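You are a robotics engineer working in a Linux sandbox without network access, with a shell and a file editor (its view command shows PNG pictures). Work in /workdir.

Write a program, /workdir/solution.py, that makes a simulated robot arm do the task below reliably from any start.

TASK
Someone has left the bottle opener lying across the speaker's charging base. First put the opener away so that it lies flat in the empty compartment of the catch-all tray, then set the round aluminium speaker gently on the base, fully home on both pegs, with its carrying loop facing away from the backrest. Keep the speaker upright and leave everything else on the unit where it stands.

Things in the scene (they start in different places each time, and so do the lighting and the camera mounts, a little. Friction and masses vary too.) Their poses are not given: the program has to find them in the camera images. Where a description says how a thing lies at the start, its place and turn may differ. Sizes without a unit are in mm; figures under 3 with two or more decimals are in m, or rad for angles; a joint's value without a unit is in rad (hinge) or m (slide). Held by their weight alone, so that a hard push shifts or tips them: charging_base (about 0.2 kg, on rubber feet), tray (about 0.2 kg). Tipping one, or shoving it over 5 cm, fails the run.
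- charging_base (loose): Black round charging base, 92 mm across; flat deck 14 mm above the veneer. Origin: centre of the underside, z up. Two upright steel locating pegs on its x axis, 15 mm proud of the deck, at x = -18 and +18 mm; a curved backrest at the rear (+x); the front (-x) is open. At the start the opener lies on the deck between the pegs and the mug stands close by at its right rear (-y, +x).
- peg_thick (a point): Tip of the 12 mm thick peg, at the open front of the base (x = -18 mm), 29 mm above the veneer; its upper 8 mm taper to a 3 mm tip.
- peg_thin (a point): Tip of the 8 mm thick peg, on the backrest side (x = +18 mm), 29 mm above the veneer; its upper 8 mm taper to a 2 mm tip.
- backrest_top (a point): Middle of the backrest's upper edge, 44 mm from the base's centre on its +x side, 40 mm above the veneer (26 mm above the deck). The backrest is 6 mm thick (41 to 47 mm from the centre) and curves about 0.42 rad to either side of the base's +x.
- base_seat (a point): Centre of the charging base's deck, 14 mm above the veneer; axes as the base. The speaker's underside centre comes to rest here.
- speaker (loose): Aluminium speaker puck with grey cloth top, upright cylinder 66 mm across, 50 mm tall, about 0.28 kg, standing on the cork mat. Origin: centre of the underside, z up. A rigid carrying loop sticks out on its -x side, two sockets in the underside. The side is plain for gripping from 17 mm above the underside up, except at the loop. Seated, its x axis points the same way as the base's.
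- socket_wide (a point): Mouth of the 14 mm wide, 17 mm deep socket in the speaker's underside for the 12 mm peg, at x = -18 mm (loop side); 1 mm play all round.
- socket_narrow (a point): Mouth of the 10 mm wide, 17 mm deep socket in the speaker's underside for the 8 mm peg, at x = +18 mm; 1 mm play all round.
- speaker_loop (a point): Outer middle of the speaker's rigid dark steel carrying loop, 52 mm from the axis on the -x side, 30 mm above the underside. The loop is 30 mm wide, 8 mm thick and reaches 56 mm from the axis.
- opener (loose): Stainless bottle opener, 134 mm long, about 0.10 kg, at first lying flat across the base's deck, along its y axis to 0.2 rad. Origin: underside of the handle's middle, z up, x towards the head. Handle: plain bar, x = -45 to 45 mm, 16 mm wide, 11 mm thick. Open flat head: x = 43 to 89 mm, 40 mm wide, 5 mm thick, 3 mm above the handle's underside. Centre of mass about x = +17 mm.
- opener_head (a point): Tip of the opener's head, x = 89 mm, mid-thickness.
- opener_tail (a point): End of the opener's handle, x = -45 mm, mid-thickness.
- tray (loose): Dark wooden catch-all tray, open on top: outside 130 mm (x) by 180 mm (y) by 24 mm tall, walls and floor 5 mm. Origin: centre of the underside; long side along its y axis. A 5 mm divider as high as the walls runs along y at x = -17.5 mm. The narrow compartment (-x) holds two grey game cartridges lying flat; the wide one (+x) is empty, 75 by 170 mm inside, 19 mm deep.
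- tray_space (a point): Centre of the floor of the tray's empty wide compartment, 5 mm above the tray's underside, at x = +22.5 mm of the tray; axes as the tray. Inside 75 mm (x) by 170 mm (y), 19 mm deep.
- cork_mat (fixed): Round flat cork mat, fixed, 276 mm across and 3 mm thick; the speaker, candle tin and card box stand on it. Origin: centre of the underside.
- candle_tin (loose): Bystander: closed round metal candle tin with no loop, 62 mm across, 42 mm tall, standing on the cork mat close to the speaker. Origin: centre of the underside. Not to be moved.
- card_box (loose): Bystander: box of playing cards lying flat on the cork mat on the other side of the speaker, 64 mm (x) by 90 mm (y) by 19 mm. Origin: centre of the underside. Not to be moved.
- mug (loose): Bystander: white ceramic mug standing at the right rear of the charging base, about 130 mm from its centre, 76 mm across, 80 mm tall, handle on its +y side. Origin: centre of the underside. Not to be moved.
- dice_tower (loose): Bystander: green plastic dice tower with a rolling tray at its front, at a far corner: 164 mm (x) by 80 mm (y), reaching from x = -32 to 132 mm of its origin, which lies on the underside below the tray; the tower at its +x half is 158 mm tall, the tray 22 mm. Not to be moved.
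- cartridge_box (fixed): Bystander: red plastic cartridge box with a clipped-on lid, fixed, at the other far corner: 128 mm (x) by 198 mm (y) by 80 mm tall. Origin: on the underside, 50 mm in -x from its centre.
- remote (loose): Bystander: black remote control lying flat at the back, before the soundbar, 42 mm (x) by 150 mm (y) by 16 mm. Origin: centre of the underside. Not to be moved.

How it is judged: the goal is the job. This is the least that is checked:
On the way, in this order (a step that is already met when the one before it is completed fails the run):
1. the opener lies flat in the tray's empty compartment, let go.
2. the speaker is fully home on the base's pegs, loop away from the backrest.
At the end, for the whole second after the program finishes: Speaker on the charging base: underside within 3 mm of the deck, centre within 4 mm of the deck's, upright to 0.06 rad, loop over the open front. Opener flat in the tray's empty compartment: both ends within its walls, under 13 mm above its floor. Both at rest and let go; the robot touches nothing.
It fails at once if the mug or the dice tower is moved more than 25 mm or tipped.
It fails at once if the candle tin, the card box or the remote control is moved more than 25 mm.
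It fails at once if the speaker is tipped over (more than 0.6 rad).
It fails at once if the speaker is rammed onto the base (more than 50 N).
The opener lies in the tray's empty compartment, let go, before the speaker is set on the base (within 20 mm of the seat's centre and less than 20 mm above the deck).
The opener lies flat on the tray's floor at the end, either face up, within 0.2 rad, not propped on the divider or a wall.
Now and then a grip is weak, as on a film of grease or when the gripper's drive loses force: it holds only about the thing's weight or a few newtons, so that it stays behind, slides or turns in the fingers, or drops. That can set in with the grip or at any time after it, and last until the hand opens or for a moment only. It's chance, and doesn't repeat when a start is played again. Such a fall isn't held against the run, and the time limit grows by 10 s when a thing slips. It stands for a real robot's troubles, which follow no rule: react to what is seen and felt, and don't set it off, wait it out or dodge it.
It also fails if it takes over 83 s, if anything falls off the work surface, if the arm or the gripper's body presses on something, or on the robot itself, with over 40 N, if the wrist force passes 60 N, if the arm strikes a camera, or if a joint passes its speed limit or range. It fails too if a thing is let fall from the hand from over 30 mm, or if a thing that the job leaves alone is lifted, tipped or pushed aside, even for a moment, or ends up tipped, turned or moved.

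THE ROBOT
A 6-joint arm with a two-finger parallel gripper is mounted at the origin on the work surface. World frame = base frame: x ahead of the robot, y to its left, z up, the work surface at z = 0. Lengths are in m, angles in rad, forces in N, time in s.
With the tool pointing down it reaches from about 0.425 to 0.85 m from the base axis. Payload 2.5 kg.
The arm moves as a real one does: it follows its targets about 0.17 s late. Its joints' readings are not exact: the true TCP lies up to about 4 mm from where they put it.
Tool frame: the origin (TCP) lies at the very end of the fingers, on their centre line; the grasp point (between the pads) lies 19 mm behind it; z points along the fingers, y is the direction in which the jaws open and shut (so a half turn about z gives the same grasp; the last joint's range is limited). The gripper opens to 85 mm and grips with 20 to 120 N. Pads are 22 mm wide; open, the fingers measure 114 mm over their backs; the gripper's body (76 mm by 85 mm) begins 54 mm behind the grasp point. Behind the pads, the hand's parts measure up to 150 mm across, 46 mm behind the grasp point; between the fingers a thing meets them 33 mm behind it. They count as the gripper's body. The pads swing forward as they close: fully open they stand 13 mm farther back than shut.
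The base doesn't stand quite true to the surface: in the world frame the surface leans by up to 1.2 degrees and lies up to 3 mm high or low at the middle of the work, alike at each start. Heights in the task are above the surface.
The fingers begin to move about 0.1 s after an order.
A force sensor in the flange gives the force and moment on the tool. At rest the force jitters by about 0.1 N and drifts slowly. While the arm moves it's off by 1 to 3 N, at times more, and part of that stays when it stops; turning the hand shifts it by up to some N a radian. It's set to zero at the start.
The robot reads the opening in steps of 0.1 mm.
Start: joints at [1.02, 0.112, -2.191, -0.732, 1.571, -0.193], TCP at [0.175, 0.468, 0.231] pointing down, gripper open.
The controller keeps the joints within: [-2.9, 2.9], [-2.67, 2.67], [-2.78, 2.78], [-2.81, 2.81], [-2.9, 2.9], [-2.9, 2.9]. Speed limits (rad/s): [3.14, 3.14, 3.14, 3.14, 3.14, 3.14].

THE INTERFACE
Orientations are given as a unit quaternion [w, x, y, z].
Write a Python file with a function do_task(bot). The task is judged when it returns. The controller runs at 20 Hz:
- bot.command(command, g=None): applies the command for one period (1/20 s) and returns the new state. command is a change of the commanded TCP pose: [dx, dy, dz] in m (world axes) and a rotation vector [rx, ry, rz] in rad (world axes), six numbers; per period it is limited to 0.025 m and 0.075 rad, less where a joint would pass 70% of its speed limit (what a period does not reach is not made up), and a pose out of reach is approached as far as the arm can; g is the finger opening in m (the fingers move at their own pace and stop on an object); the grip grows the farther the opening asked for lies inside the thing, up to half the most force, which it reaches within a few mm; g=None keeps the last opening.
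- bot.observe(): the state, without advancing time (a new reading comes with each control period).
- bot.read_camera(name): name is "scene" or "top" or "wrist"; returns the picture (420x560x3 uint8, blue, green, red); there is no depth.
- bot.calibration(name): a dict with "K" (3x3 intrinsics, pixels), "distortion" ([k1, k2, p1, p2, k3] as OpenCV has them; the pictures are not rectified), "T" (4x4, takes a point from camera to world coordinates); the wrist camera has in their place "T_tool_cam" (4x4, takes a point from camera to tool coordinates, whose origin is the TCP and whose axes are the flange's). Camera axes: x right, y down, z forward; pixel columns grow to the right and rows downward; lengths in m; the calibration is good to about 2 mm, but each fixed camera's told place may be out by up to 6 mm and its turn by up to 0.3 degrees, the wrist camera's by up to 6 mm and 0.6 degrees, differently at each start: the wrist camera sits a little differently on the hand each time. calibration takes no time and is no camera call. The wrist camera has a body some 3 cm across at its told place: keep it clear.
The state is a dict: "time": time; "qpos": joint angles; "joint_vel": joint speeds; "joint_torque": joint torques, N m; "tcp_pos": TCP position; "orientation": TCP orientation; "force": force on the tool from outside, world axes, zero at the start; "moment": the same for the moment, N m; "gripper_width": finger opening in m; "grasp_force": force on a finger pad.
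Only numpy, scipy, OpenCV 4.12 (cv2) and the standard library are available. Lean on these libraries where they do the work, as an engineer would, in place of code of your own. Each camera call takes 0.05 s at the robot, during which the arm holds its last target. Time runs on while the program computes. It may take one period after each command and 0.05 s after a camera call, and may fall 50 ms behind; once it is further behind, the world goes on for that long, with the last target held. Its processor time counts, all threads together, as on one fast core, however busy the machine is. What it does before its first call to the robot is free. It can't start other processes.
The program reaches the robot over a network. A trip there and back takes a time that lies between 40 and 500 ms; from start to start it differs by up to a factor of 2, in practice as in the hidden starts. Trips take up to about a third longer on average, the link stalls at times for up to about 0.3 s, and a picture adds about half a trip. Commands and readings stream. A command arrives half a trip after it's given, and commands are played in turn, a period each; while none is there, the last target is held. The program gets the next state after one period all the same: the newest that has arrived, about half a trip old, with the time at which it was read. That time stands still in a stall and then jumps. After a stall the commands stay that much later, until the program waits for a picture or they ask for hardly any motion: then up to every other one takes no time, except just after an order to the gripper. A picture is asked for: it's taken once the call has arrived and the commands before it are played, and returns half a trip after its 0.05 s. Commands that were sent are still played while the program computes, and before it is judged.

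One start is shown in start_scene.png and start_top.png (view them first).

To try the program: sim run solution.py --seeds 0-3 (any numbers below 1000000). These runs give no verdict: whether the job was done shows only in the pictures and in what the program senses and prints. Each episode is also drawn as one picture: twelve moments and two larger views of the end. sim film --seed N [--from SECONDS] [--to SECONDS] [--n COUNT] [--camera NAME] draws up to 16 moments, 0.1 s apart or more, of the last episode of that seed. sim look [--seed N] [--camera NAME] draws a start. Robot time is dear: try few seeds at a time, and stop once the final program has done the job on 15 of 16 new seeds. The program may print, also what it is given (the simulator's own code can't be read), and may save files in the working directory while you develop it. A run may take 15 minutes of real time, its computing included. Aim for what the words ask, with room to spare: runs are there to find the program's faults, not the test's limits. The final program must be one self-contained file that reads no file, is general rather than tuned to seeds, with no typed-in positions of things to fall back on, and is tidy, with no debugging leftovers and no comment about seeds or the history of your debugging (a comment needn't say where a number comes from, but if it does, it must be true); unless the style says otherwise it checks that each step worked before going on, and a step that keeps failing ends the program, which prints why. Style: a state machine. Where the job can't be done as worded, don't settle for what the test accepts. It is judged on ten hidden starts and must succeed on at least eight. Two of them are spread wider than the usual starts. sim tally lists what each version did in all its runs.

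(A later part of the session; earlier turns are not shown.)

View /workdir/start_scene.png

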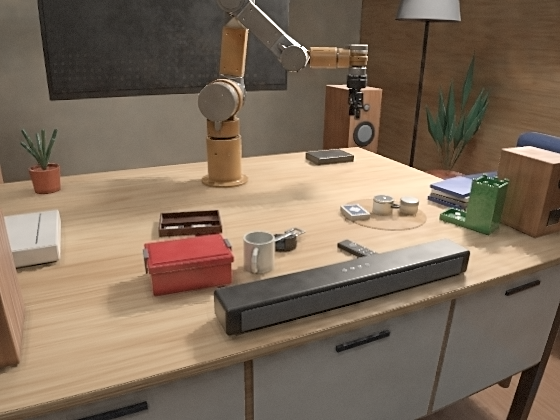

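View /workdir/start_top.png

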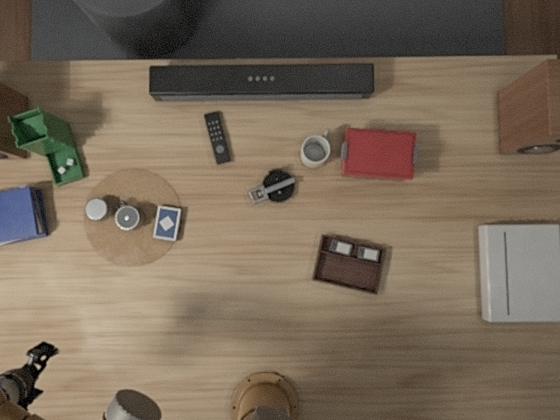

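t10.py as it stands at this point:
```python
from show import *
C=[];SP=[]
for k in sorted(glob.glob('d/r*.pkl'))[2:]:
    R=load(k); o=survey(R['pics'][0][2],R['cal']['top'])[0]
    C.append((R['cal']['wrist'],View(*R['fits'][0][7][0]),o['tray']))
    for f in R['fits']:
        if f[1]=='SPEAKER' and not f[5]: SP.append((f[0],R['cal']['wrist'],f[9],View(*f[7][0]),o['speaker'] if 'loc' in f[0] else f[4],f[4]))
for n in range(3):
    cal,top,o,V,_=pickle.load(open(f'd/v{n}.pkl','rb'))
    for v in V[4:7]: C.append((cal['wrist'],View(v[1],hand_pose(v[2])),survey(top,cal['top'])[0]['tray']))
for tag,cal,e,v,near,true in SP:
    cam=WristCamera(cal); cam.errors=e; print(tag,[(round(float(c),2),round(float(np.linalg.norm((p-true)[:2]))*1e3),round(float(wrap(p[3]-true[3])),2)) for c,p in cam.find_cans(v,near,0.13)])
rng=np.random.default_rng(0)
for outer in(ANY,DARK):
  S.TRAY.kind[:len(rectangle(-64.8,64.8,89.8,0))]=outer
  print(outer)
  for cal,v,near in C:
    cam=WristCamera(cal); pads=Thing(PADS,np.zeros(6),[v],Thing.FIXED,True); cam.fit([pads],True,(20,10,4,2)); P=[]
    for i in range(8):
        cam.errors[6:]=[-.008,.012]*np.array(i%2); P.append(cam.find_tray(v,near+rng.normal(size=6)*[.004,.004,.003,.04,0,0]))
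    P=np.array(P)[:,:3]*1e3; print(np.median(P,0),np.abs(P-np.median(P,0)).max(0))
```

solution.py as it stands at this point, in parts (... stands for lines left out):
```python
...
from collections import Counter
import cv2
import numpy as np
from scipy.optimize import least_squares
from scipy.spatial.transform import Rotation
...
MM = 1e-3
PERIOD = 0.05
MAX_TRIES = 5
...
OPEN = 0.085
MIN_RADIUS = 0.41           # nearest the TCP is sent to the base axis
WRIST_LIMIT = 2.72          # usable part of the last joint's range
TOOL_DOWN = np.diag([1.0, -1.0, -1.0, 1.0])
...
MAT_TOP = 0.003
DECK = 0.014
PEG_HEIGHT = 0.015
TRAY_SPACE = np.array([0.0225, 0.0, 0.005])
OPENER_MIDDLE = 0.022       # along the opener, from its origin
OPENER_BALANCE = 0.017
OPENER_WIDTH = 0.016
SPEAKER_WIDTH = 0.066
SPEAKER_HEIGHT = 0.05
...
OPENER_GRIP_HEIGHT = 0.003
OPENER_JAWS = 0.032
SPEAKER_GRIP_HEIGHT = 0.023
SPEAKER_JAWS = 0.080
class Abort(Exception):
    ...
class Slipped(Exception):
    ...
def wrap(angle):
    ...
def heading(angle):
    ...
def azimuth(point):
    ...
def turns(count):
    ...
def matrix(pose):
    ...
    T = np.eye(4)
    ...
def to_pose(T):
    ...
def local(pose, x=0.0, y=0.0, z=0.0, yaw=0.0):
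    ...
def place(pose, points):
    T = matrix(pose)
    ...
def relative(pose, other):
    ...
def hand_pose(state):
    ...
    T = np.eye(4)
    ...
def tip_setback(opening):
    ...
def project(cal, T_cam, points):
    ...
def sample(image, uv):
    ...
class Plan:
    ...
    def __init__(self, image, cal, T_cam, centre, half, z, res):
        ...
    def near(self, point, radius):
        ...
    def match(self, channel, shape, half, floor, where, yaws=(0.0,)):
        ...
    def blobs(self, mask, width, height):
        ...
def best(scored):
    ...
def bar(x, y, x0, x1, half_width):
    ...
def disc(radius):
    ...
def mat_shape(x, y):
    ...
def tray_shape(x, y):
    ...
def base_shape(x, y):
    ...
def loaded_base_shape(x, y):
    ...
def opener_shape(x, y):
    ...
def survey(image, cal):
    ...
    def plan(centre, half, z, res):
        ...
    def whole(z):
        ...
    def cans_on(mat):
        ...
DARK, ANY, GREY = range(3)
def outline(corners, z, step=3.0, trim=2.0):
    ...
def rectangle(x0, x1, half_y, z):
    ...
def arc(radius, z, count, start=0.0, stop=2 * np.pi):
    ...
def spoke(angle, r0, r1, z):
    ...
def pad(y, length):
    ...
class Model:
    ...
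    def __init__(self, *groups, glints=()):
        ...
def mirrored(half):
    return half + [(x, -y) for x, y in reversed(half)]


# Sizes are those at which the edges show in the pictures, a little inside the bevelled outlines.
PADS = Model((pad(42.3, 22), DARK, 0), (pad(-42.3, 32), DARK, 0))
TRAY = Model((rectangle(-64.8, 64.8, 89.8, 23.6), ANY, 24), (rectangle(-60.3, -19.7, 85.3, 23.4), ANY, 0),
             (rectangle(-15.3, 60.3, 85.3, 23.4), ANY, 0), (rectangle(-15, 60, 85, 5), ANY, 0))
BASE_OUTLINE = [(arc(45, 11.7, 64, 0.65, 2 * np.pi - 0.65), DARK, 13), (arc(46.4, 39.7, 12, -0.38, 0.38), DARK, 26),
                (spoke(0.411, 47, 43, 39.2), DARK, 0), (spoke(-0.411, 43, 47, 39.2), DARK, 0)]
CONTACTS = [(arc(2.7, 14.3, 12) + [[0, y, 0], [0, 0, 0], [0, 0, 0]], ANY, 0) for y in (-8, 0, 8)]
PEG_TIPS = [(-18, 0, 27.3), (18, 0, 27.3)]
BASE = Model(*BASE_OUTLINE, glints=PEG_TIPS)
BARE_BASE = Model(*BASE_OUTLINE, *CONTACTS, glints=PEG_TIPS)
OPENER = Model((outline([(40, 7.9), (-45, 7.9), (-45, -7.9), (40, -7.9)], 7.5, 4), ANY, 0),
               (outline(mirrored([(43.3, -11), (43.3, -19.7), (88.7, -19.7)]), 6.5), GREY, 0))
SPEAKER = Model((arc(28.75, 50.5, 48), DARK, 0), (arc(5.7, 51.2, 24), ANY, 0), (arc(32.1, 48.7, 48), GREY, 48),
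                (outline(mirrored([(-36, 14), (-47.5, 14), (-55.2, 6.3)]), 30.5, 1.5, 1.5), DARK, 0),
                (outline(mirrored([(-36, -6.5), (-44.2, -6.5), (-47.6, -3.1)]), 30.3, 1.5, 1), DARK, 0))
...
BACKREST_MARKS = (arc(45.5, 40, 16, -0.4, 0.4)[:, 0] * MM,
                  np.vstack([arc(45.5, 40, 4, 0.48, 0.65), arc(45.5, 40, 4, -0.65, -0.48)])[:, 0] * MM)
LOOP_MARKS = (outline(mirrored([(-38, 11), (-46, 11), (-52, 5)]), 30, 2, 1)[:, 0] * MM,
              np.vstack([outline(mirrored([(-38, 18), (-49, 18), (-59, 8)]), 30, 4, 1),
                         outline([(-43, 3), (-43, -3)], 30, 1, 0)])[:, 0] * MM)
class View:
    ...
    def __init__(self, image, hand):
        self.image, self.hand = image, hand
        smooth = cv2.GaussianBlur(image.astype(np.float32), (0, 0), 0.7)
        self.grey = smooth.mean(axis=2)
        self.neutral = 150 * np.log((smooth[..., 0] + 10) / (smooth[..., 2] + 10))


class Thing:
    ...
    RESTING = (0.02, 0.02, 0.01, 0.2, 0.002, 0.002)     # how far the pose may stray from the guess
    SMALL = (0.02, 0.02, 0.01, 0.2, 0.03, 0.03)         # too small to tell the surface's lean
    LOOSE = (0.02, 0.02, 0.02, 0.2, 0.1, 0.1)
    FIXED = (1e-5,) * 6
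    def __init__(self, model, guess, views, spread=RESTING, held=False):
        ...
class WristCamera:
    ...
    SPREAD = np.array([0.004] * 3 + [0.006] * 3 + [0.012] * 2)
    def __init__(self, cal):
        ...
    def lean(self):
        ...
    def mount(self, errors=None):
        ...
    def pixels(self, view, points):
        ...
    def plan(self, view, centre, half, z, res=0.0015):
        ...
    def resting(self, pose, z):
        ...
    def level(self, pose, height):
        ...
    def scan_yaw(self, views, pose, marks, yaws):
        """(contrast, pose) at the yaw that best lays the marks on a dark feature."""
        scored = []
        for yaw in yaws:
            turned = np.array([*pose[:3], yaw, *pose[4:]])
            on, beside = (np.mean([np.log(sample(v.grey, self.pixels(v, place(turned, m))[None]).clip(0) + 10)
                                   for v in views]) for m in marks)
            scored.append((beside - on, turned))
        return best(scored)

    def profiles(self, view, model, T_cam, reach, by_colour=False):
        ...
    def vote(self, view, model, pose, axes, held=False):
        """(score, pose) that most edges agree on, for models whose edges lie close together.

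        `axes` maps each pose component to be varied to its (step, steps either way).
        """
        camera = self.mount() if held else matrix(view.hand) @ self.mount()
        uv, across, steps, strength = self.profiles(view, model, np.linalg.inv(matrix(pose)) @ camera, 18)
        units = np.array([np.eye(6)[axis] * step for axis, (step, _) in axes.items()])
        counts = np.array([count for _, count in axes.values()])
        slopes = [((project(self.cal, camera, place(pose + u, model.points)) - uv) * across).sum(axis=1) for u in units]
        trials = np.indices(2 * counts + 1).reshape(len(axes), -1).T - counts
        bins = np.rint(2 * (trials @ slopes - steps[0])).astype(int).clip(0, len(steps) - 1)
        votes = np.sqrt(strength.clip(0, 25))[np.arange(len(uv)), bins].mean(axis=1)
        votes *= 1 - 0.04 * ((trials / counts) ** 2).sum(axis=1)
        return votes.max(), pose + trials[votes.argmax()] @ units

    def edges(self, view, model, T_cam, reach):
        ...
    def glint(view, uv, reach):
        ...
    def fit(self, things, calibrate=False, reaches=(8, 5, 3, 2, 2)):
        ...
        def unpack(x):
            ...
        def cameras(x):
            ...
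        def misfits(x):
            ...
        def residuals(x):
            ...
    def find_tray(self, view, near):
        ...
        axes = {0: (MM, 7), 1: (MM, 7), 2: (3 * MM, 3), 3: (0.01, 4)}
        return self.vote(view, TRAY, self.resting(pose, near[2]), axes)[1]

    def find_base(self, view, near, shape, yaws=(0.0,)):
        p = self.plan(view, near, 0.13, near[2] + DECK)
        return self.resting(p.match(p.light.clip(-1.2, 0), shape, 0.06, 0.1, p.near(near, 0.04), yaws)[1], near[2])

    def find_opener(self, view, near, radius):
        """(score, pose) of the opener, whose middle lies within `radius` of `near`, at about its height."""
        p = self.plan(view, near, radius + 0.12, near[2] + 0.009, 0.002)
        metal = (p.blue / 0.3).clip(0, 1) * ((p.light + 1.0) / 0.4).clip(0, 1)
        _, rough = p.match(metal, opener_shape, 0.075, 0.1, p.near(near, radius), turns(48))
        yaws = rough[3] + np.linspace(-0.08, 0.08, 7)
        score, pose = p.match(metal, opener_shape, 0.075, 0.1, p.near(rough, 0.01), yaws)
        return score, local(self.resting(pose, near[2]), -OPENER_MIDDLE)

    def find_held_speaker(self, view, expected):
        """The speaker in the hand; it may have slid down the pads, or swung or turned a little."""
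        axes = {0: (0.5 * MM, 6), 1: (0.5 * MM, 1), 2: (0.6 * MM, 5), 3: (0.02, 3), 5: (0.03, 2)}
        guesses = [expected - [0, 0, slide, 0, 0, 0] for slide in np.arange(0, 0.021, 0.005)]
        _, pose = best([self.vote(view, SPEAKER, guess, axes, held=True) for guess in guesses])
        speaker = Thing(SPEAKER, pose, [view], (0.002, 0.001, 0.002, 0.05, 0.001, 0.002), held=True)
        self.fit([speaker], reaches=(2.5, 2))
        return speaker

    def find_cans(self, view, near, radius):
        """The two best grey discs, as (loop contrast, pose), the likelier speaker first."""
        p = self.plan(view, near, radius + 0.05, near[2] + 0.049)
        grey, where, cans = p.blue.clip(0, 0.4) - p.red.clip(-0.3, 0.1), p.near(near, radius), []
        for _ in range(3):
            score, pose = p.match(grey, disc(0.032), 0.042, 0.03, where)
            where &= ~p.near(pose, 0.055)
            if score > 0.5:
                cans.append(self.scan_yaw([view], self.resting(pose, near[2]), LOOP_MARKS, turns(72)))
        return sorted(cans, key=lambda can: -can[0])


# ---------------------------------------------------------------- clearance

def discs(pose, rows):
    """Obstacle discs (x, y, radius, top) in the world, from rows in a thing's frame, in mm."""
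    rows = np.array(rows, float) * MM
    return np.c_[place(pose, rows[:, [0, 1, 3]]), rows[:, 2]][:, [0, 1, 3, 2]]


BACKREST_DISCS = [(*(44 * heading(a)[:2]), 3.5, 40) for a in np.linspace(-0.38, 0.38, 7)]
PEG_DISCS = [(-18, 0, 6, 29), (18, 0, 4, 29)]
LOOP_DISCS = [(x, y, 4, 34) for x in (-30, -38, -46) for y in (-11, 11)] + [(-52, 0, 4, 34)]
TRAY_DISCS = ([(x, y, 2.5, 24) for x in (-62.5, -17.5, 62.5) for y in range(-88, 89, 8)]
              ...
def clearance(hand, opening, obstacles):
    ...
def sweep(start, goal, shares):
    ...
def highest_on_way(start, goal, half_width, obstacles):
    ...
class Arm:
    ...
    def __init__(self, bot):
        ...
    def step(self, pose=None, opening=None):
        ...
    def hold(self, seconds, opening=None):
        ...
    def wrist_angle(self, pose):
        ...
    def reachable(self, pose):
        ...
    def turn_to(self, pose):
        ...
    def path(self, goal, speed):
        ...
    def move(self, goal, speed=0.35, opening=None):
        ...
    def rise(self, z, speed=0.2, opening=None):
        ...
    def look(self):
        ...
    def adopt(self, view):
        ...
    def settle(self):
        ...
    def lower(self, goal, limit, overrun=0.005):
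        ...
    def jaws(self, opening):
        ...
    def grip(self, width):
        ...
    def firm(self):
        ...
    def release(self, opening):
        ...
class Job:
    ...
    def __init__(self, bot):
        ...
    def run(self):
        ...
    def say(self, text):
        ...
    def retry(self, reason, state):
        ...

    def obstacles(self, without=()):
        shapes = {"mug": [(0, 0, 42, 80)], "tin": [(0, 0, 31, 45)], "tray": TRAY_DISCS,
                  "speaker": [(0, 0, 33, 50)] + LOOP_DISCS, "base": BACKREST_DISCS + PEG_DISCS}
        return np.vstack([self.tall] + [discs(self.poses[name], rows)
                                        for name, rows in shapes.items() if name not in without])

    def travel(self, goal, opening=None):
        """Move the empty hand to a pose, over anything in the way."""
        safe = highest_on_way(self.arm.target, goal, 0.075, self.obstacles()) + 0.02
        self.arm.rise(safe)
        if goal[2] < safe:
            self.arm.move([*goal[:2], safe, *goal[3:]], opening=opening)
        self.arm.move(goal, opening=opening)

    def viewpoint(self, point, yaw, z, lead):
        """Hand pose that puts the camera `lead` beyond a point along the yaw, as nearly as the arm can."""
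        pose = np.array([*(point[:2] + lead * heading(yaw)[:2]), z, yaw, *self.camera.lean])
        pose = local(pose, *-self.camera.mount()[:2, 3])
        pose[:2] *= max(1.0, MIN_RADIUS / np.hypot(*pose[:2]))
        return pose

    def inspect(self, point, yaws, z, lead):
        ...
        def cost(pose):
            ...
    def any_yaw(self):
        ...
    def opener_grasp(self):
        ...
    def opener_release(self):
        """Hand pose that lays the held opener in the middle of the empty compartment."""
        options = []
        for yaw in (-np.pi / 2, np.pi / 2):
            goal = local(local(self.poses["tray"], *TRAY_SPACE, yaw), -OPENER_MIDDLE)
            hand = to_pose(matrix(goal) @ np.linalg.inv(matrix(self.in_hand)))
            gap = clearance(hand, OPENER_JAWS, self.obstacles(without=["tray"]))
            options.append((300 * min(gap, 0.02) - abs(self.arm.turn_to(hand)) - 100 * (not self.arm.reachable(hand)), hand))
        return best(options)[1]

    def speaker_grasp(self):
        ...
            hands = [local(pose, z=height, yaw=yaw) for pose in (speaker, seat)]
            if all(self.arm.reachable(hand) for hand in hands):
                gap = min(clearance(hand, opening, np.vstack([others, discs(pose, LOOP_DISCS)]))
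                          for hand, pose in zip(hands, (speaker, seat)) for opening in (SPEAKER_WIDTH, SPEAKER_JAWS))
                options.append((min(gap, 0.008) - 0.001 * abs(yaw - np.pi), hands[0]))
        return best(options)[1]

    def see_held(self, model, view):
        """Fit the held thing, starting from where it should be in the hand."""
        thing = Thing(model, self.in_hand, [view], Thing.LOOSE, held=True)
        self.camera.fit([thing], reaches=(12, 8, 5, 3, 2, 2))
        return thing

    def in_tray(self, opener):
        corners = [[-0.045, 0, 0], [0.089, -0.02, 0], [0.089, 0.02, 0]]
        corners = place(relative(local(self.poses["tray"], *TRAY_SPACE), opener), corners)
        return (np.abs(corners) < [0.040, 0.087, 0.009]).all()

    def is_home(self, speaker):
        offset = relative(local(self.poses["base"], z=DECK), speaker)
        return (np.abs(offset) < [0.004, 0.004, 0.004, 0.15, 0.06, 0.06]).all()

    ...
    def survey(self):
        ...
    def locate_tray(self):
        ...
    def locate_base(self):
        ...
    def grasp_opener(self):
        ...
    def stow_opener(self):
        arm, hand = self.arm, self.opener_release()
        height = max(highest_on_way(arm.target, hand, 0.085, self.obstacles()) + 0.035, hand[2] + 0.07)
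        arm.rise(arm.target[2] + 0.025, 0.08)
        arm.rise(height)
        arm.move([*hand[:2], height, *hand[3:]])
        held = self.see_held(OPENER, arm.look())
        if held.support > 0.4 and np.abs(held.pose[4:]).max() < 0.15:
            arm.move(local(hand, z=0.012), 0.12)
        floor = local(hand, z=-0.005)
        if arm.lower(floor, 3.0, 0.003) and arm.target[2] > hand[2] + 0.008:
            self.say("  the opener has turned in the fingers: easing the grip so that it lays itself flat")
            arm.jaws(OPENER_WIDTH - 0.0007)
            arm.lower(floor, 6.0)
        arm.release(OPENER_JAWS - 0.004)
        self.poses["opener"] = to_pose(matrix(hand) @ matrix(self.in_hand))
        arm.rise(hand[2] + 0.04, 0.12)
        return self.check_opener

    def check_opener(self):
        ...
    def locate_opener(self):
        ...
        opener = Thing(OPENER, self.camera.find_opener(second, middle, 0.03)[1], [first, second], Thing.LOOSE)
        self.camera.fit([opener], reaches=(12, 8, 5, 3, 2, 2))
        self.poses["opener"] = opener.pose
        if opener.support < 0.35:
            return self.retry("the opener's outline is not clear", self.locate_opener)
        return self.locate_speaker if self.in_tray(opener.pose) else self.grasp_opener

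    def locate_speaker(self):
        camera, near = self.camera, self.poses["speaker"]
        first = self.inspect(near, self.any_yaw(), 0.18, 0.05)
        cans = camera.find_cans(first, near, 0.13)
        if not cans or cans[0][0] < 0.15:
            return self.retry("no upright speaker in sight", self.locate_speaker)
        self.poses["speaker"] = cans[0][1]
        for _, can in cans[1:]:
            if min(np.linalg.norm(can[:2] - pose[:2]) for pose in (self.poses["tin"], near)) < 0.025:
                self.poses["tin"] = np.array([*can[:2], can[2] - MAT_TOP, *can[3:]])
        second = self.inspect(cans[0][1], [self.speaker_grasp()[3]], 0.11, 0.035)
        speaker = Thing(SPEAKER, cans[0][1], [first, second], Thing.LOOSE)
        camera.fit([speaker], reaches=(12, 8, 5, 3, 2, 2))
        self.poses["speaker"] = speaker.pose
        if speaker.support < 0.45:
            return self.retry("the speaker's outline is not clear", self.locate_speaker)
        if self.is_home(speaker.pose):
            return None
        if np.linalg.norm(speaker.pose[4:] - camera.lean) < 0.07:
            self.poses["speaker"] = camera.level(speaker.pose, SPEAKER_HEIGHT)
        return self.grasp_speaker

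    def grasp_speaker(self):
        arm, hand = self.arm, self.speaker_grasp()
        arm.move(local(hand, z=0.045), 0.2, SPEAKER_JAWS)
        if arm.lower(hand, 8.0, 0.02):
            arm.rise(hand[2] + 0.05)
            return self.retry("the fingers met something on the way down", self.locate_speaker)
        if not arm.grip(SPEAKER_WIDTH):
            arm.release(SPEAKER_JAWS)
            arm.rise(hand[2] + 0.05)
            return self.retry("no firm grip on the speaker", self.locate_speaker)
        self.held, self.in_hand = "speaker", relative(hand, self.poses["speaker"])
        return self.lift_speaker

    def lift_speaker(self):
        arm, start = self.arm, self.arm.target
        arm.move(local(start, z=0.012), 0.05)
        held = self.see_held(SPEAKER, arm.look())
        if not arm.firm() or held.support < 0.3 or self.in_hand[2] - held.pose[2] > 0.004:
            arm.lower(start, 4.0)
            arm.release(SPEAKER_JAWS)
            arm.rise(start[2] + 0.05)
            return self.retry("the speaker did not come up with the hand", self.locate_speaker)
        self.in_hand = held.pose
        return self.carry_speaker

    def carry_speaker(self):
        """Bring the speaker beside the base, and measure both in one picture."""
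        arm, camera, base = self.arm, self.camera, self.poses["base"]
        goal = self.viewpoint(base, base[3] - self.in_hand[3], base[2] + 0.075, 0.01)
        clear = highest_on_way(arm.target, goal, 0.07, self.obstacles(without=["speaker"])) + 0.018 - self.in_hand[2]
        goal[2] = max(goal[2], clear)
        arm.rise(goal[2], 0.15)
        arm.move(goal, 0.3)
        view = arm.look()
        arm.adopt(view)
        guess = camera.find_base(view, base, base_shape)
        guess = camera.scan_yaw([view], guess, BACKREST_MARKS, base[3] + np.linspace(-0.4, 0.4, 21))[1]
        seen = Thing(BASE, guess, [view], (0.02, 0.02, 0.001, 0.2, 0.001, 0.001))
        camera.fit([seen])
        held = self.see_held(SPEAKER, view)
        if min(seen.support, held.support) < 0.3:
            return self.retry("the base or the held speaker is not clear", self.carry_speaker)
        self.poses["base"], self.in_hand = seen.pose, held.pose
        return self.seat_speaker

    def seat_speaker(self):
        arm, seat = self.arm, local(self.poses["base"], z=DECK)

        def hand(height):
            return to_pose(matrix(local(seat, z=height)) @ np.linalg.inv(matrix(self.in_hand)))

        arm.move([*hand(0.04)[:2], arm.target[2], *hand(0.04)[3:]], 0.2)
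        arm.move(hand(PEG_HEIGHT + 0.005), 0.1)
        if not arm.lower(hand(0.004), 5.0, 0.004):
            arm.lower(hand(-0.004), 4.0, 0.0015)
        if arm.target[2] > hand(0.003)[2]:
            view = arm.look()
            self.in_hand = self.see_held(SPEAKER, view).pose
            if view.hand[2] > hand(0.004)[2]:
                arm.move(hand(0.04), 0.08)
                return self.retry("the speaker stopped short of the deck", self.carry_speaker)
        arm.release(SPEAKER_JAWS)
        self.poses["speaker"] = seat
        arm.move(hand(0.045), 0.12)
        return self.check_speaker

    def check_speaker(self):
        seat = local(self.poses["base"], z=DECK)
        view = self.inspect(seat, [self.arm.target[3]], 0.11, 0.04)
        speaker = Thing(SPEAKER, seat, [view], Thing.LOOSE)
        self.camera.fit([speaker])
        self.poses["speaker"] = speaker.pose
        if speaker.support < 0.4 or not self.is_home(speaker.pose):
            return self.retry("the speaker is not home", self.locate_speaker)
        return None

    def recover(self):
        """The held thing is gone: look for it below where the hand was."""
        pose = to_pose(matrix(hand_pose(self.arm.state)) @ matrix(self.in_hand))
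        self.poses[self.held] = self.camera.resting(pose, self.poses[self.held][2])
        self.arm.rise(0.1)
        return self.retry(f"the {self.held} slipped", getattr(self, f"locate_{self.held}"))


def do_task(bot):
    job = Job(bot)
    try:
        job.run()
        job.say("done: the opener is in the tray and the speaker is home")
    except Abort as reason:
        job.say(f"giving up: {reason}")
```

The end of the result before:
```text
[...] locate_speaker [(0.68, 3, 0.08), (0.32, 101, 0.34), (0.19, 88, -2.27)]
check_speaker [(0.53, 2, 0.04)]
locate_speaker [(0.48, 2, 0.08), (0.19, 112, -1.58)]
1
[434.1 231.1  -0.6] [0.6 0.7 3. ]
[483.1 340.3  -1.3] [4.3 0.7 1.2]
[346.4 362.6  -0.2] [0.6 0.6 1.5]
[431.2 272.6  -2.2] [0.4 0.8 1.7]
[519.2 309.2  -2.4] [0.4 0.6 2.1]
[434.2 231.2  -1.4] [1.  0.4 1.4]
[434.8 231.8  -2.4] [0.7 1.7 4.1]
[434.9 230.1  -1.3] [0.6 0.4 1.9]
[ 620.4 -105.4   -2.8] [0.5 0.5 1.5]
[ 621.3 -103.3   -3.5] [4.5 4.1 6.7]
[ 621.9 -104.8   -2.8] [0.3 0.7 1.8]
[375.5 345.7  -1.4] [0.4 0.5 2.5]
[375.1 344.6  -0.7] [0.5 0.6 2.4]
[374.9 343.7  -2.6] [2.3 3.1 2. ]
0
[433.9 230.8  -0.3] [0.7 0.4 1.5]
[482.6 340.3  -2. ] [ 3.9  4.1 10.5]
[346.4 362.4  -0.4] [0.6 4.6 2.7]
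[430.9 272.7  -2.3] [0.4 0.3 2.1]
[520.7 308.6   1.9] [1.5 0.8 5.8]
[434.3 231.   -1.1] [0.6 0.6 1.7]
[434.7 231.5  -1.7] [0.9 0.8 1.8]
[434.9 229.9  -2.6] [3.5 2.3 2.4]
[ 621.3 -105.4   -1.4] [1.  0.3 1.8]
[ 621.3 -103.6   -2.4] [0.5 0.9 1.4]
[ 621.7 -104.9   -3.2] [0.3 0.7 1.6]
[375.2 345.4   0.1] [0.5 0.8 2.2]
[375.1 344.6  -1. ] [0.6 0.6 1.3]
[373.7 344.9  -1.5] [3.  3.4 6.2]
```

```bash
cd /workdir; python3 - <<'E'
s=open('solution.py').read()
def rep(a,b):
    global s
    assert s.count(a)==1,(s.count(a),a)
    s=s.replace(a,b)
rep("votes = np.sqrt(strength.clip(0, 25))[","votes = (strength.clip(0, CLIP) ** POWER)[")
rep("MM = 1e-3\n","MM = 1e-3\nCLIP,POWER=25,.5\n")
rep('''            on, beside = (np.mean([np.log(sample(v.grey, self.pixels(v, place(turned, m))[None]).clip(0) + 10)
                                   for v in views]) for m in marks)
''','''            on, beside = (np.mean([sample(v.unlike_black, self.pixels(v, place(turned, m))[None]) for v in views])
                          for m in marks)
''')
rep('''(smooth[..., 2] + 10))
''','''(smooth[..., 2] + 10))
        self.unlike_black = np.log(self.grey + 10) - self.neutral / 100     # wood or cork, even in shadow
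''')
rep('''                cans.append(self.scan_yaw([view], self.resting(pose, near[2]), LOOP_MARKS, turns(72)))
''','''                contrast, pose = self.scan_yaw([view], self.resting(pose, near[2]), LOOP_MARKS, turns(72))
                fit, pose = self.vote(view, SPEAKER, pose, {0: (MM, 4), 1: (MM, 4), 2: (3 * MM, 4), 3: (0.04, 3)})
                print('   ',round(float(contrast),2),round(fit,2),end='')
                cans.append((contrast, pose))
''')
open('solution.py','w').write(s)
s=open('t10.py').read()
s=s.replace("for outer in(ANY,DARK):","for outer,S.CLIP,S.POWER in((ANY,25,.5),(ANY,60,.5),(ANY,30,1),(ANY,60,1),(DARK,30,1),(DARK,60,1),(ANY,60,.75)):").replace("  print(outer)\n","  print('\\n',outer,S.CLIP,S.POWER)\n").replace("print(np.median(P,0),np.abs(P-np.median(P,0)).max(0))","ref=REF.setdefault(id(v),np.median(P,0) if abs(np.median(P,0)[0]-483)>2 else np.array([479.5,339.7,-2])); print(int((np.abs(P-ref)[:,:2].max(1)>2.5).sum()),end=' ')").replace("rng=","REF={};rng=")
open('t10.py','w').write(s)
E
OMP_NUM_THREADS=1 python3 t10.py
```

```text
    1.01 4.31    0.08 1.52    0.37 1.68locate_speaker [(1.01, 0, -0.01), (0.37, 88, -1.23), (0.08, 94, -0.35)]
    0.75 3.63    0.29 1.4check_speaker [(0.75, 1, -0.0), (0.29, 130, 2.57)]
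    0.82 3.92    0.06 1.52    0.44 1.63locate_speaker [(0.82, 1, 0.01), (0.44, 87, 1.4), (0.06, 100, -1.17)]
    0.52 2.85    0.57 1.29    0.1 1.45check_speaker [(0.57, 128, -1.91), (0.52, 1, 0.01), (0.1, 128, 3.01)]
    1.13 4.02    0.21 1.5    0.47 1.56locate_speaker [(1.13, 1, -0.0), (0.47, 102, -0.62), (0.21, 88, 1.83)]
    0.89 3.05check_speaker [(0.89, 1, 0.0)]
    1.23 3.45    0.19 1.81locate_speaker [(1.23, 1, -0.01), (0.19, 114, -1.05)]

 1 25 0.5
0 6 0 0 0 0 0 0 0 2 0 0 0 2 
 1 60 0.5
0 6 0 0 0 0 0 1 0 0 1 0 0 0 
 1 30 1
0 4 1 0 0 0 0 0 0 1 0 0 1 2 
 1 60 1
0 5 0 0 0 0 0 0 0 1 6 0 2 1 
 0 30 1
0 2 1 1 0 0 0 0 0 1 0 0 1 0 
 0 60 1
1 6 1 0 2 0 0 2 0 0 5 0 0 0 
 1 60 0.75
0 2 0 0 0 0 0 1 0 0 3 0 1 1
```

```bash
cd /workdir; python3 - <<'E'
s=open('solution.py').read()
def rep(a,b):
    global s
    assert s.count(a)==1,(s.count(a),a)
    s=s.replace(a,b)
rep("votes = (strength.clip(0, CLIP) ** POWER)[","votes = np.sqrt(strength.clip(0, 40))[")
rep("CLIP,POWER=25,.5\n","")
rep("3: (0.02, 3), 5: (0.03, 2)}","3: (0.02, 3), 5: (0.07, 1)}")
a=s.index("    def find_cans("); b=s.index("# ---------------------------------------------------------------- clearance")
s=s[:a]+'''    def find_cans(self, view, near, radius):
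        """Grey discs within `radius`, as (likeness to the speaker, pose), the likeliest first."""
        p = self.plan(view, near, radius + 0.05, near[2] + 0.049)
        grey, where, cans = p.blue.clip(0, 0.4) - p.red.clip(-0.3, 0.1), p.near(near, radius), []
        axes = {0: (MM, 4), 1: (MM, 4), 2: (3 * MM, 5), 3: (0.04, 3)}
        for _ in range(3):
            score, pose = p.match(grey, disc(0.032), 0.042, 0.03, where)
            where &= ~p.near(pose, 0.055)
            if score > 0.4:
                _, pose = self.scan_yaw([view], self.resting(pose, near[2]), LOOP_MARKS, turns(72))
                cans.append(self.vote(view, SPEAKER, pose, axes))
        return sorted(cans, key=lambda can: -can[0])


'''+s[b:]
a=s.index("    def see_held("); b=s.index("    def in_tray(")
s=s[:a]+s[b:]
rep('''        held = self.see_held(OPENER, arm.look())
        if held.support > 0.4 and np.abs(held.pose[4:]).max() < 0.15:
            arm.move(local(hand, z=0.012), 0.12)
        floor = local(hand, z=-0.005)
        if arm.lower(floor, 3.0, 0.003) and arm.target[2] > hand[2] + 0.008:
            self.say("  the opener has turned in the fingers: easing the grip so that it lays itself flat")
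            arm.jaws(OPENER_WIDTH - 0.0007)
            arm.lower(floor, 6.0)
        arm.release(OPENER_JAWS - 0.004)
        self.poses["opener"] = to_pose(matrix(hand) @ matrix(self.in_hand))
''','''        held = Thing(OPENER, self.in_hand, [arm.look()], Thing.LOOSE, held=True)
        self.camera.fit([held])
        level = arm.firm() and held.support > 0.4 and abs(held.pose[5]) < 0.12
        if level:
            arm.move(local(hand, z=0.012), 0.12)
        floor = local(hand, z=-0.007)
        touched = arm.lower(floor, 3.0, 0.003 if level else 0.006)
        if touched and arm.target[2] > hand[2] + (0.009 if level else 0.005):
            self.say("  the opener has turned in the fingers: easing the grip so that it lays itself flat")
            arm.jaws(OPENER_WIDTH - 0.0007)
            arm.lower(floor, 6.0)
        elif touched and level:
            self.poses["tray"][2] += arm.target[2] - hand[2]
        arm.release(OPENER_JAWS - 0.004)
        self.poses["opener"] = to_pose(matrix(hand) @ matrix(self.in_hand))
''')
a=s.index("    def locate_speaker("); b=s.index("def do_task")
s=s[:a]+'''    def locate_speaker(self):
        camera, near = self.camera, self.poses["speaker"]
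        first = self.inspect(near, self.any_yaw(), 0.18, 0.05)
        cans = camera.find_cans(first, near, 0.13)
        if not cans or cans[0][0] < 2.1:
            return self.retry("no upright speaker in sight", self.locate_speaker)
        guess = self.poses["speaker"] = cans[0][1]
        if np.linalg.norm(guess[:2] - self.poses["tin"][:2]) < 0.025:     # the top camera mixed them up
            self.poses["tin"] = near
        for _, can in cans[1:]:
            if np.linalg.norm(can[:2] - self.poses["tin"][:2]) < 0.025:
                self.poses["tin"] = camera.resting(can, guess[2])

        second = self.inspect(guess, [self.speaker_grasp()[3]], 0.11, 0.035)
        speaker = Thing(SPEAKER, guess, [first, second], Thing.LOOSE)
        camera.fit([speaker])
        if speaker.support < 0.55:
            return self.retry("the speaker's outline is not clear", self.locate_speaker)
        upright = np.linalg.norm(speaker.pose[4:] - camera.lean) < 0.07
        self.poses["speaker"] = camera.level(speaker.pose, SPEAKER_HEIGHT) if upright else speaker.pose
        return None if self.is_home(speaker.pose) else self.grasp_speaker

    def grasp_speaker(self):
        arm, hand = self.arm, self.speaker_grasp()
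        self.travel(local(hand, z=0.045), SPEAKER_JAWS)
        if arm.lower(hand, 6.0, 0.012):
            arm.rise(hand[2] + 0.05)
            return self.retry("the fingers met something on the way down", self.locate_speaker)
        self.held, self.in_hand = "speaker", relative(hand, self.poses["speaker"])
        if not arm.grip(SPEAKER_WIDTH):
            return self.retry("no firm grip on the speaker", self.put_back)
        return self.lift_speaker

    def lift_speaker(self):
        arm = self.arm
        arm.move(local(arm.target, z=0.012), 0.05)
        held = self.camera.find_held_speaker(arm.look(), self.in_hand)
        if not arm.firm() or held.support < 0.4 or self.in_hand[2] - held.pose[2] > 0.004:
            return self.retry("the speaker is not held fast", self.put_back)
        self.in_hand = held.pose
        return self.carry_speaker

    def put_back(self):
        """Set the speaker down where it was picked up, to take it afresh."""
        arm, hand = self.arm, self.hand_for(self.poses["speaker"])
        if np.linalg.norm(hand[:2] - arm.target[:2]) > 0.01:
            self.carry(local(hand, z=0.045))
        arm.lower(hand, 4.0)
        arm.release(SPEAKER_JAWS)
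        arm.rise(arm.target[2] + 0.05)
        return self.locate_speaker

    def carry_speaker(self):
        """Bring the speaker beside the base, and measure both in one picture."""
        arm, camera, base = self.arm, self.camera, self.poses["base"]
        self.carry(self.viewpoint(base, base[3] - self.in_hand[3], base[2] + 0.08, 0.004))
        view = arm.look()
        arm.adopt(view)
        held = camera.find_held_speaker(view, self.in_hand)
        if held.support < 0.4:
            return self.retry("the speaker has shifted in the hand", self.put_back)
        self.in_hand = held.pose
        seen = camera.find_bare_base(view, base)
        if seen.support < 0.55:
            return self.retry("the base is not clear", self.carry_speaker)
        self.poses["base"] = seen.pose
        return self.seat_speaker

    def seat_speaker(self):
        arm, seat = self.arm, local(self.poses["base"], z=DECK)

        def hand(height):
            return self.hand_for(local(seat, z=height))

        above = hand(0.04)
        arm.move([*above[:2], max(above[2], arm.target[2]), *above[3:]], 0.2)
        arm.move(hand(PEG_HEIGHT + 0.005), 0.1)
        if not arm.lower(hand(0.004), 4.0, 0.0035):
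            arm.lower(hand(-0.003), 3.5, 0.0015)
        if arm.target[2] > hand(0.003)[2]:
            view = arm.look()
            self.in_hand = self.camera.find_held_speaker(view, self.in_hand).pose
            if view.hand[2] > hand(0.004)[2]:
                arm.move(hand(0.04), 0.08)
                return self.retry("the speaker stopped short of the deck", self.carry_speaker)
        arm.release(SPEAKER_JAWS)
        arm.rise(arm.target[2] + 0.045, 0.12)
        return self.check_speaker

    def check_speaker(self):
        seat = local(self.poses["base"], z=DECK)
        view = self.inspect(seat, [self.arm.target[3]], 0.11, 0.04)
        _, guess = self.camera.vote(view, SPEAKER, seat, {0: (MM, 5), 1: (MM, 5), 2: (3 * MM, 5), 3: (0.04, 3)})
        speaker = Thing(SPEAKER, guess, [view], Thing.SMALL)
        self.camera.fit([speaker], reaches=(3, 2, 2))
        self.poses["speaker"] = speaker.pose
        if speaker.support < 0.55 or not self.is_home(speaker.pose):
            return self.retry("the speaker is not home", self.locate_speaker)
        return None

    def recover(self):
        """The held thing is gone: look for it below where the hand was."""
        pose = to_pose(matrix(hand_pose(self.arm.state)) @ matrix(self.in_hand))
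        self.poses[self.held] = self.camera.resting(pose, self.poses["base"][2] + 0.005)
        self.arm.rise(0.1)
        if self.held == "opener":
            return self.retry("the opener slipped", self.locate_opener)
        over_base = np.linalg.norm(pose[:2] - self.poses["base"][:2]) < 0.01
        return self.retry("the speaker slipped", self.check_speaker if over_base else self.locate_speaker)


'''+s[b:]
rep('''    def viewpoint(''','''    def carry(self, goal):
        """Move the held speaker to a hand pose, just high enough to clear what is in the way."""
        obstacles = self.obstacles(without=["speaker"])
        safe = max(highest_on_way(self.arm.target, goal, 0.07, obstacles) + 0.018 - self.in_hand[2], goal[2])
        self.arm.rise(safe, 0.15)
        self.arm.move([*goal[:2], safe, *goal[3:]], 0.3)

    def hand_for(self, pose):
        """Hand pose that brings the held thing to a pose."""
        return to_pose(matrix(pose) @ np.linalg.inv(matrix(self.in_hand)))

    def viewpoint(''')
rep('''            goal = local(local(self.poses["tray"], *TRAY_SPACE, yaw), -OPENER_MIDDLE)
            hand = to_pose(matrix(goal) @ np.linalg.inv(matrix(self.in_hand)))
''','''            hand = self.hand_for(local(local(self.poses["tray"], *TRAY_SPACE, yaw), -OPENER_MIDDLE))
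''')
rep('''        offset = relative(local(self.poses["base"], z=DECK), speaker)
        return (np.abs(offset) < [0.004, 0.004, 0.004, 0.15, 0.06, 0.06]).all()
''','''        """Judged at the speaker's top, which is what the camera sees."""
        offset = relative(local(self.poses["base"], z=DECK + SPEAKER_HEIGHT), local(speaker, z=SPEAKER_HEIGHT))
        return (np.abs(offset) < [0.004, 0.004, 0.0035, 0.15, 0.06, 0.06]).all()
''')
rep('''    def find_opener(''','''    def find_bare_base(self, view, near):
        """The base without the opener; it may have been shifted, but its height is known."""
        guess = self.find_base(view, near, base_shape)
        guess = self.scan_yaw([view], guess, BACKREST_MARKS, near[3] + np.linspace(-0.5, 0.5, 21))[1]
        turned = [self.vote(view, BARE_BASE, np.array([*guess[:3], yaw, *guess[4:]]), {0: (MM, 4), 1: (MM, 4), 3: (0.03, 5)})
                  for yaw in (guess[3], near[3])]
        base = Thing(BARE_BASE, best(turned)[1], [view], (0.01, 0.01, 0.0005, 0.2, 0.001, 0.001))
        self.fit([base], reaches=(3, 2, 2))
        return base

    def find_opener(''')
rep("arc(2.7, 14.3, 12)","arc(2.55, 14.3, 12)")
rep("    def travel(self, goal, opening=None):","    def travel(self, goal, opening):")
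open('solution.py','w').write(s)
E
sim run dev.py --seeds 2,4,5,6 || true
```

```text
seed 2: ran (32.58 s, 1.08 s of it while the program computed)
  peaks (forces smoothed over 0.04 s; joint_speed as a share of its limit): {'wrist_N': 16.5, 'joint_speed': 0.47}
  printed:
      0.0 s  survey
      0.0 s  locate_tray
             errors [ 3.9  0.6  0.3  3.1 -0.5  2.6  0.   0. ]
             TRAY  [ 431.3  272.9   -2.2 1707.4    4.1   13.9] moved [ 0.3 -0.1  0.8 -3. ] sup 0.92 cpu 0.03
             errors [ 3.9  0.9  0.2  1.3 -0.4  3.4  4.  13.5]
      2.2 s  locate_base
             BASE  [ 503.7 -295.2    2.4 -209.3  -17.4   34.5] moved [ -0.8   1.3   2.4 -55.9] sup 0.99 cpu 0.18
             OPENER  [ 504.7 -291.    13.1 1512.8    8.2   15.5] moved [-0.8  1.6 -0.8 -4.7] sup 0.75 cpu 0.18
             errors [ 3.7  0.5  0.5  5.4 -1.1  3.5 -1.1  6.1]
             BASE  [ 503.7 -295.2    2.3 -212.1  -21.5   37.6] moved [-0.  -0.1 -0.1 -2.9] sup 0.99 cpu 0.16
             OPENER  [ 504.4 -291.    13.7 1510.4    6.    38.2] moved [-0.3 -0.1  0.5 -2.4] sup 0.85 cpu 0.16
             TRAY  [ 430.5  273.3   -2.  1707.8    4.8   16.7] moved [ 0.2  0.3  0.2 -2. ] sup 0.93 cpu 0.16
             errors [ 3.7  0.5  0.5  5.2 -1.1  3.8  4.6 16.3]
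      7.0 s  grasp_opener
             lower hit False z 19.4 above goal 0.0 maxF [0.6 1.3 0.6]
     11.1 s  stow_opener
             OPENER held [-20.1   0.3  -3.1  -0.6  -7.9  17.2] moved [-0.1  0.3 -0.1 -0.6] sup 0.59 cpu 0.02
             lower hit True z 9.1 above goal 9.9 maxF [2.  1.  8.7]
     18.3 s  check_opener
             OPENER  [406.2 293.2   2.6 132.9   8.3 -32. ] moved [-1.5  0.5 -3.8  2. ] sup 0.78 cpu 0.02
     19.7 s  locate_speaker
             SPEAKER  [ 482.3   11.6    3.2 2022.5   -8.     0.6] moved [-0.2 -1.4 -2.8 15.4] sup 0.91 cpu 0.03
     23.5 s  grasp_speaker
             lower hit False z 18.4 above goal 0.0 maxF [1.  1.1 1.8]
     27.0 s  lift_speaker
             SPEAKER held [    1.2     0.1   -15.2 -3133.7     0.     -0.8] moved [0.2 0.1 0.5 7.9] sup 0.76 cpu 0.01
     27.8 s  carry_speaker
             SPEAKER held [    1.4     0.    -14.8 -3128.2    -0.1    -0.2] moved [-0.3 -0.1 -0.2  5.4] sup 0.79 cpu 0.02
    Traceback (most recent call last):
      File "/workdir/dev.py", line 34, in do_task
        try: S.do_task(r)
             ~~~~~~~~~^^^
      File "/workdir/solution.py", line 1078, in do_task
        job.run()
        ~~~~~~~^^
      File "/workdir/solution.py", line 746, in run
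        state = state()
      File "/workdir/solution.py", line 1026, in carry_speaker
        seen = camera.find_bare_base(view, base)
      File "/workdir/solution.py", line 531, in find_bare_base
        self.fit([base], reaches=(3, 2, 2))
        ~~~~~~~~^^^^^^^^^^^^^^^^^^^^^^^^^^^
      File "/workdir/dev.py", line 20, in fit
        if t.model is not S.PADS or t.support<0.8: print('        ',NAMES[id(t.model)],'held' if t.held else '',t.pose*1e3,'moved',(t.pose-t.guess)[:4]*1e3,'sup %.2f'%t.support,'cpu %.2f'%(time.process_time()-t0))
                                                                    ~~~~~^^^^^^^^^^^^^
    KeyError: 140081534554656
    /workdir/d/r24067_736421.pkl delay 0.38
seed 4: ran (34.03 s, 0.68 s of it while the program computed)
  peaks (forces smoothed over 0.04 s; joint_speed as a share of its limit): {'wrist_N': 10.43, 'joint_speed': 0.42}
  printed:
      0.0 s  survey
      0.0 s  locate_tray
             errors [-1.6  0.3  4.4 -2.7  1.1 -3.   0.   0. ]
             TRAY  [ 519.2  309.7   -3.5 4303.3  -12.2    6.6] moved [ 0.2  0.7 -0.5  2. ] sup 0.79 cpu 0.05
             errors [ -1.9   0.3   4.6  -2.8  -1.8  -3.  -11.8   6.4]
      2.3 s  locate_base
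             BASE  [ 507.7 -352.2    3.2 -405.8  -11.1   25.8] moved [ -0.3   1.3   3.2 -17.3] sup 0.97 cpu 0.11
             OPENER  [ 512.1 -342.5   11.5 1286.7    6.8    2.4] moved [ 0.3 -0.1 -2.8  4.3] sup 0.64 cpu 0.11
             errors [-2.3  0.   5.  -0.9 -5.  -3.9 -0.5  3.4]
             BASE  [ 507.6 -352.3    3.2 -412.   -17.4   30.3] moved [-0.  -0.  -0.  -6.2] sup 0.97 cpu 0.09
             OPENER  [ 511.8 -342.4   12.2 1279.3    3.3   12.7] moved [-0.4  0.1  0.7 -7.4] sup 0.71 cpu 0.10
             TRAY  [ 519.   310.5   -3.3 4302.3   -8.9    8.1] moved [-0.2 -0.1  0.2 -1. ] sup 0.79 cpu 0.10
             errors [-2.3 -0.1  5.  -0.5 -5.1 -4.3 -8.6  7.9]
      7.3 s  grasp_opener
             lower hit False z 19.9 above goal 0.0 maxF [1.  1.1 0.9]
     11.1 s  stow_opener
             OPENER held [-16.6  -0.1  -5.3   1.7  44.8   2.1] moved [-0.6 -0.1 -2.3  1.7] sup 0.57 cpu 0.04
             lower hit True z 8.2 above goal 10.2 maxF [1.8 1.4 7. ]
     18.2 s  check_opener
             OPENER  [ 533.3  281.2    1.1 2732.7   36.3   44.7] moved [ 1.1  0.2 -4.  10.5] sup 0.63 cpu 0.02
     19.4 s  locate_speaker
             SPEAKER  [ 513.3  -19.5    2.3 3087.2  -28.     6.3] moved [ 0.3 -0.  -0.7 -7.1] sup 0.76 cpu 0.03
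     23.7 s  grasp_speaker
             lower hit False z 17.4 above goal 0.0 maxF [1.3 0.8 0.8]
     27.1 s  lift_speaker
             SPEAKER held [   1.7    0.   -14.2 2704.6   -0.1    1.8] moved [ 0.2  0.   0.3 -0.6] sup 0.69 cpu 0.01
     28.0 s  carry_speaker
             SPEAKER held [   1.7   -0.   -14.3 2704.    -0.2    3.1] moved [ 0.  -0.  -0.1 -0.7] sup 0.64 cpu 0.01
    Traceback (most recent call last):
      File "/workdir/dev.py", line 34, in do_task
        try: S.do_task(r)
             ~~~~~~~~~^^^
      File "/workdir/solution.py", line 1078, in do_task
        job.run()
        ~~~~~~~^^
      File "/workdir/solution.py", line 746, in run
        state = state()
      File "/workdir/solution.py", line 1026, in carry_speaker
        seen = camera.find_bare_base(view, base)
      File "/workdir/solution.py", line 531, in find_bare_base
        self.fit([base], reaches=(3, 2, 2))
        ~~~~~~~~^^^^^^^^^^^^^^^^^^^^^^^^^^^
      File "/workdir/dev.py", line 20, in fit
        if t.model is not S.PADS or t.support<0.8: print('        ',NAMES[id(t.model)],'held' if t.held else '',t.pose*1e3,'moved',(t.pose-t.guess)[:4]*1e3,'sup %.2f'%t.support,'cpu %.2f'%(time.process_time()-t0))
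                                                                    ~~~~~^^^^^^^^^^^^^
    KeyError: 140420440265248
    /workdir/d/r24068_396418.pkl delay 0.31
seed 5: ran (33.3 s, 1.24 s of it while the program computed)
  peaks (forces smoothed over 0.04 s; joint_speed as a share of its limit): {'wrist_N': 6.72, 'joint_speed': 0.59}
  printed:
      0.0 s  survey
      0.0 s  locate_tray
             errors [-4.2  1.4  2.4  1.3  1.7  0.7  0.   0. ]
             TRAY  [ 526.2   97.4   -3.1 4622.8   -6.4   13.1] moved [ 0.2  0.4 -0.1 -0.1] sup 0.69 cpu 0.06
             errors [-4.4  1.7  2.5 -0.1 -0.4  1.3 -6.2 12.7]
      2.7 s  locate_base
             BASE  [ 502.5 -325.5    3.  -219.9  -15.    30. ] moved [-1.   1.   3.  -8.1] sup 0.96 cpu 0.10
             OPENER  [ 506.2 -316.4   14.  1319.7    8.1   11.8] moved [ 0.2  1.3 -0.2 10.7] sup 0.61 cpu 0.10
             errors [-4.4  1.2  2.5  3.5  0.9  1.6 -0.8  5.1]
             BASE  [ 502.5 -325.5    2.9 -224.8  -21.2   34.1] moved [-0.  -0.  -0.1 -4.9] sup 0.94 cpu 0.09
             OPENER  [ 506.2 -316.4   15.3 1319.2   -5.1   29. ] moved [ 0.1  0.   1.3 -0.6] sup 0.75 cpu 0.09
             TRAY  [ 525.4   97.4   -2.7 4623.7   -4.4   15. ] moved [0.1 0.  0.3 0.9] sup 0.69 cpu 0.09
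             errors [-4.5  1.3  2.6  3.4  0.5  2.1 -4.4 14.6]
      7.2 s  grasp_opener
             lower hit False z 19.7 above goal 0.0 maxF [0.7 1.  1.5]
     11.1 s  stow_opener
             OPENER held [-16.    0.3  -4.1   0.7  15.1   8.1] moved [ 0.   0.3 -1.1  0.7] sup 0.58 cpu 0.02
             lower hit True z 9.2 above goal 10.7 maxF [1.6 1.3 6.4]
     17.7 s  check_opener
             OPENER  [ 501.4   75.8    2.7 6217.    34.4  -20.4] moved [-0.1 -0.9 -3.7 11.4] sup 0.71 cpu 0.02
     19.0 s  locate_speaker
             SPEAKER  [ 382.7  337.3    2.9 4225.1   -2.9   13.4] moved [ -0.3   0.3  -0.1 -10.9] sup 0.87 cpu 0.04
     22.7 s  grasp_speaker
             lower hit False z 18.1 above goal 0.0 maxF [1.  1.  1.1]
     26.0 s  lift_speaker
             SPEAKER held [    1.6     0.1   -14.8 -3142.9    -0.2     0.5] moved [ 0.1  0.1  0.3 -1.3] sup 0.64 cpu 0.01
     26.9 s  carry_speaker
             SPEAKER held [    1.6    -0.    -15.3 -3142.6    -0.2     0.2] moved [-0.1 -0.1  0.1  0.3] sup 0.74 cpu 0.02
    Traceback (most recent call last):
      File "/workdir/dev.py", line 34, in do_task
        try: S.do_task(r)
             ~~~~~~~~~^^^
      File "/workdir/solution.py", line 1078, in do_task
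        job.run()
        ~~~~~~~^^
      File "/workdir/solution.py", line 746, in run
        state = state()
      File "/workdir/solution.py", line 1026, in carry_speaker
        seen = camera.find_bare_base(view, base)
      File "/workdir/solution.py", line 531, in find_bare_base
        self.fit([base], reaches=(3, 2, 2))
        ~~~~~~~~^^^^^^^^^^^^^^^^^^^^^^^^^^^
      File "/workdir/dev.py", line 20, in fit
        if t.model is not S.PADS or t.support<0.8: print('        ',NAMES[id(t.model)],'held' if t.held else '',t.pose*1e3,'moved',(t.pose-t.guess)[:4]*1e3,'sup %.2f'%t.support,'cpu %.2f'%(time.process_time()-t0))
                                                                    ~~~~~^^^^^^^^^^^^^
    KeyError: 140009480671776
    /workdir/d/r24068_987422.pkl delay 0.30
seed 6: ran (34.06 s, 0.97 s of it while the program computed)
  peaks (forces smoothed over 0.04 s; joint_speed as a share of its limit): {'wrist_N': 8.9, 'joint_speed': 0.49}
  printed:
      0.0 s  survey
      0.0 s  locate_tray
             errors [-0.9  2.  -4.5 -2.1 -1.2 -2.4  0.   0. ]
             TRAY  [ 633.1   27.2   -3.7 2207.5   -6.4   17.5] moved [ 0.1  0.2 -0.7  3.5] sup 0.75 cpu 0.05
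             errors [-1.2  2.3 -4.4 -3.8 -3.8 -1.5 -6.2 17. ]
      3.2 s  locate_base
             BASE  [ 529.4 -224.3    1.9 -127.   -16.9   30.4] moved [  0.4   0.7   1.9 -18.5] sup 0.88 cpu 0.12
             OPENER  [ 531.5 -217.5   14.3 1355.8  -24.5   21.7] moved [ 0.8  1.   0.1 -6.6] sup 0.90 cpu 0.12
             errors [-1.1  1.7 -4.1 -0.8 -4.3 -3.4 -5.   6.3]
             BASE  [ 529.3 -224.3    1.8 -128.7  -19.5   33.3] moved [-0.  -0.  -0.1 -1.7] sup 0.88 cpu 0.11
             OPENER  [ 531.4 -217.4   14.6 1355.9  -28.7   44.7] moved [-0.1  0.1  0.3  0.1] sup 0.94 cpu 0.11
             TRAY  [ 632.8   27.5   -3.5 2206.2   -5.6   19.1] moved [ 0.6  0.4  0.2 -1.3] sup 0.74 cpu 0.11
             errors [-1.1  1.8 -4.2 -1.3 -4.4 -2.8 -5.4 18.6]
      7.5 s  grasp_opener
             lower hit False z 18.6 above goal 0.0 maxF [1.1 2.6 0.8]
     11.3 s  stow_opener
             OPENER held [-16.4   0.3  -3.5   0.9  -4.8   0.1] moved [-0.4  0.3 -0.5  0.9] sup 0.66 cpu 0.03
             lower hit True z 6.8 above goal 9.0 maxF [1.2 0.9 6. ]
     17.4 s  check_opener
             OPENER  [602.   32.7   2.3 630.1  19.2 -14.6] moved [ 0.3 -0.  -1.8  2.2] sup 0.66 cpu 0.02
     18.5 s  locate_speaker
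             SPEAKER  [ 390.5  394.4    3.3 5282.5   -2.2    7.8] moved [0.5 0.4 0.3 6.5] sup 0.86 cpu 0.03
     22.8 s  grasp_speaker
             lower hit False z 18.5 above goal 0.0 maxF [1.6 1.4 0.9]
     26.2 s  lift_speaker
             SPEAKER held [    1.1    -0.1   -16.  -3145.9    -0.1     0.2] moved [ 0.1 -0.1 -0.3 -4.3] sup 0.67 cpu 0.01
     27.1 s  carry_speaker
             SPEAKER held [    1.2    -0.    -15.9 -3145.8    -0.3     1.1] moved [0.1 0.  0.2 0.1] sup 0.77 cpu 0.02
    Traceback (most recent call last):
      File "/workdir/dev.py", line 34, in do_task
        try: S.do_task(r)
             ~~~~~~~~~^^^
      File "/workdir/solution.py", line 1078, in do_task
        job.run()
        ~~~~~~~^^
      File "/workdir/solution.py", line 746, in run
        state = state()
      File "/workdir/solution.py", line 1026, in carry_speaker
        seen = camera.find_bare_base(view, base)
      File "/workdir/solution.py", line 531, in find_bare_base
        self.fit([base], reaches=(3, 2, 2))
        ~~~~~~~~^^^^^^^^^^^^^^^^^^^^^^^^^^^
      File "/workdir/dev.py", line 20, in fit
        if t.model is not S.PADS or t.support<0.8: print('        ',NAMES[id(t.model)],'held' if t.held else '',t.pose*1e3,'moved',(t.pose-t.guess)[:4]*1e3,'sup %.2f'%t.support,'cpu %.2f'%(time.process_time()-t0))
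                                                                    ~~~~~^^^^^^^^^^^^^
    KeyError: 140404179325472
    /workdir/d/r24068_783423.pkl delay 0.30
seed 2 drawn, picture: /workdir/pics/film_15_2.png
seed 4 drawn, picture: /workdir/pics/film_15_4.png
seed 5 drawn, picture: /workdir/pics/film_15_5.png
seed 6 drawn, picture: /workdir/pics/film_15_6.png
4 run
```

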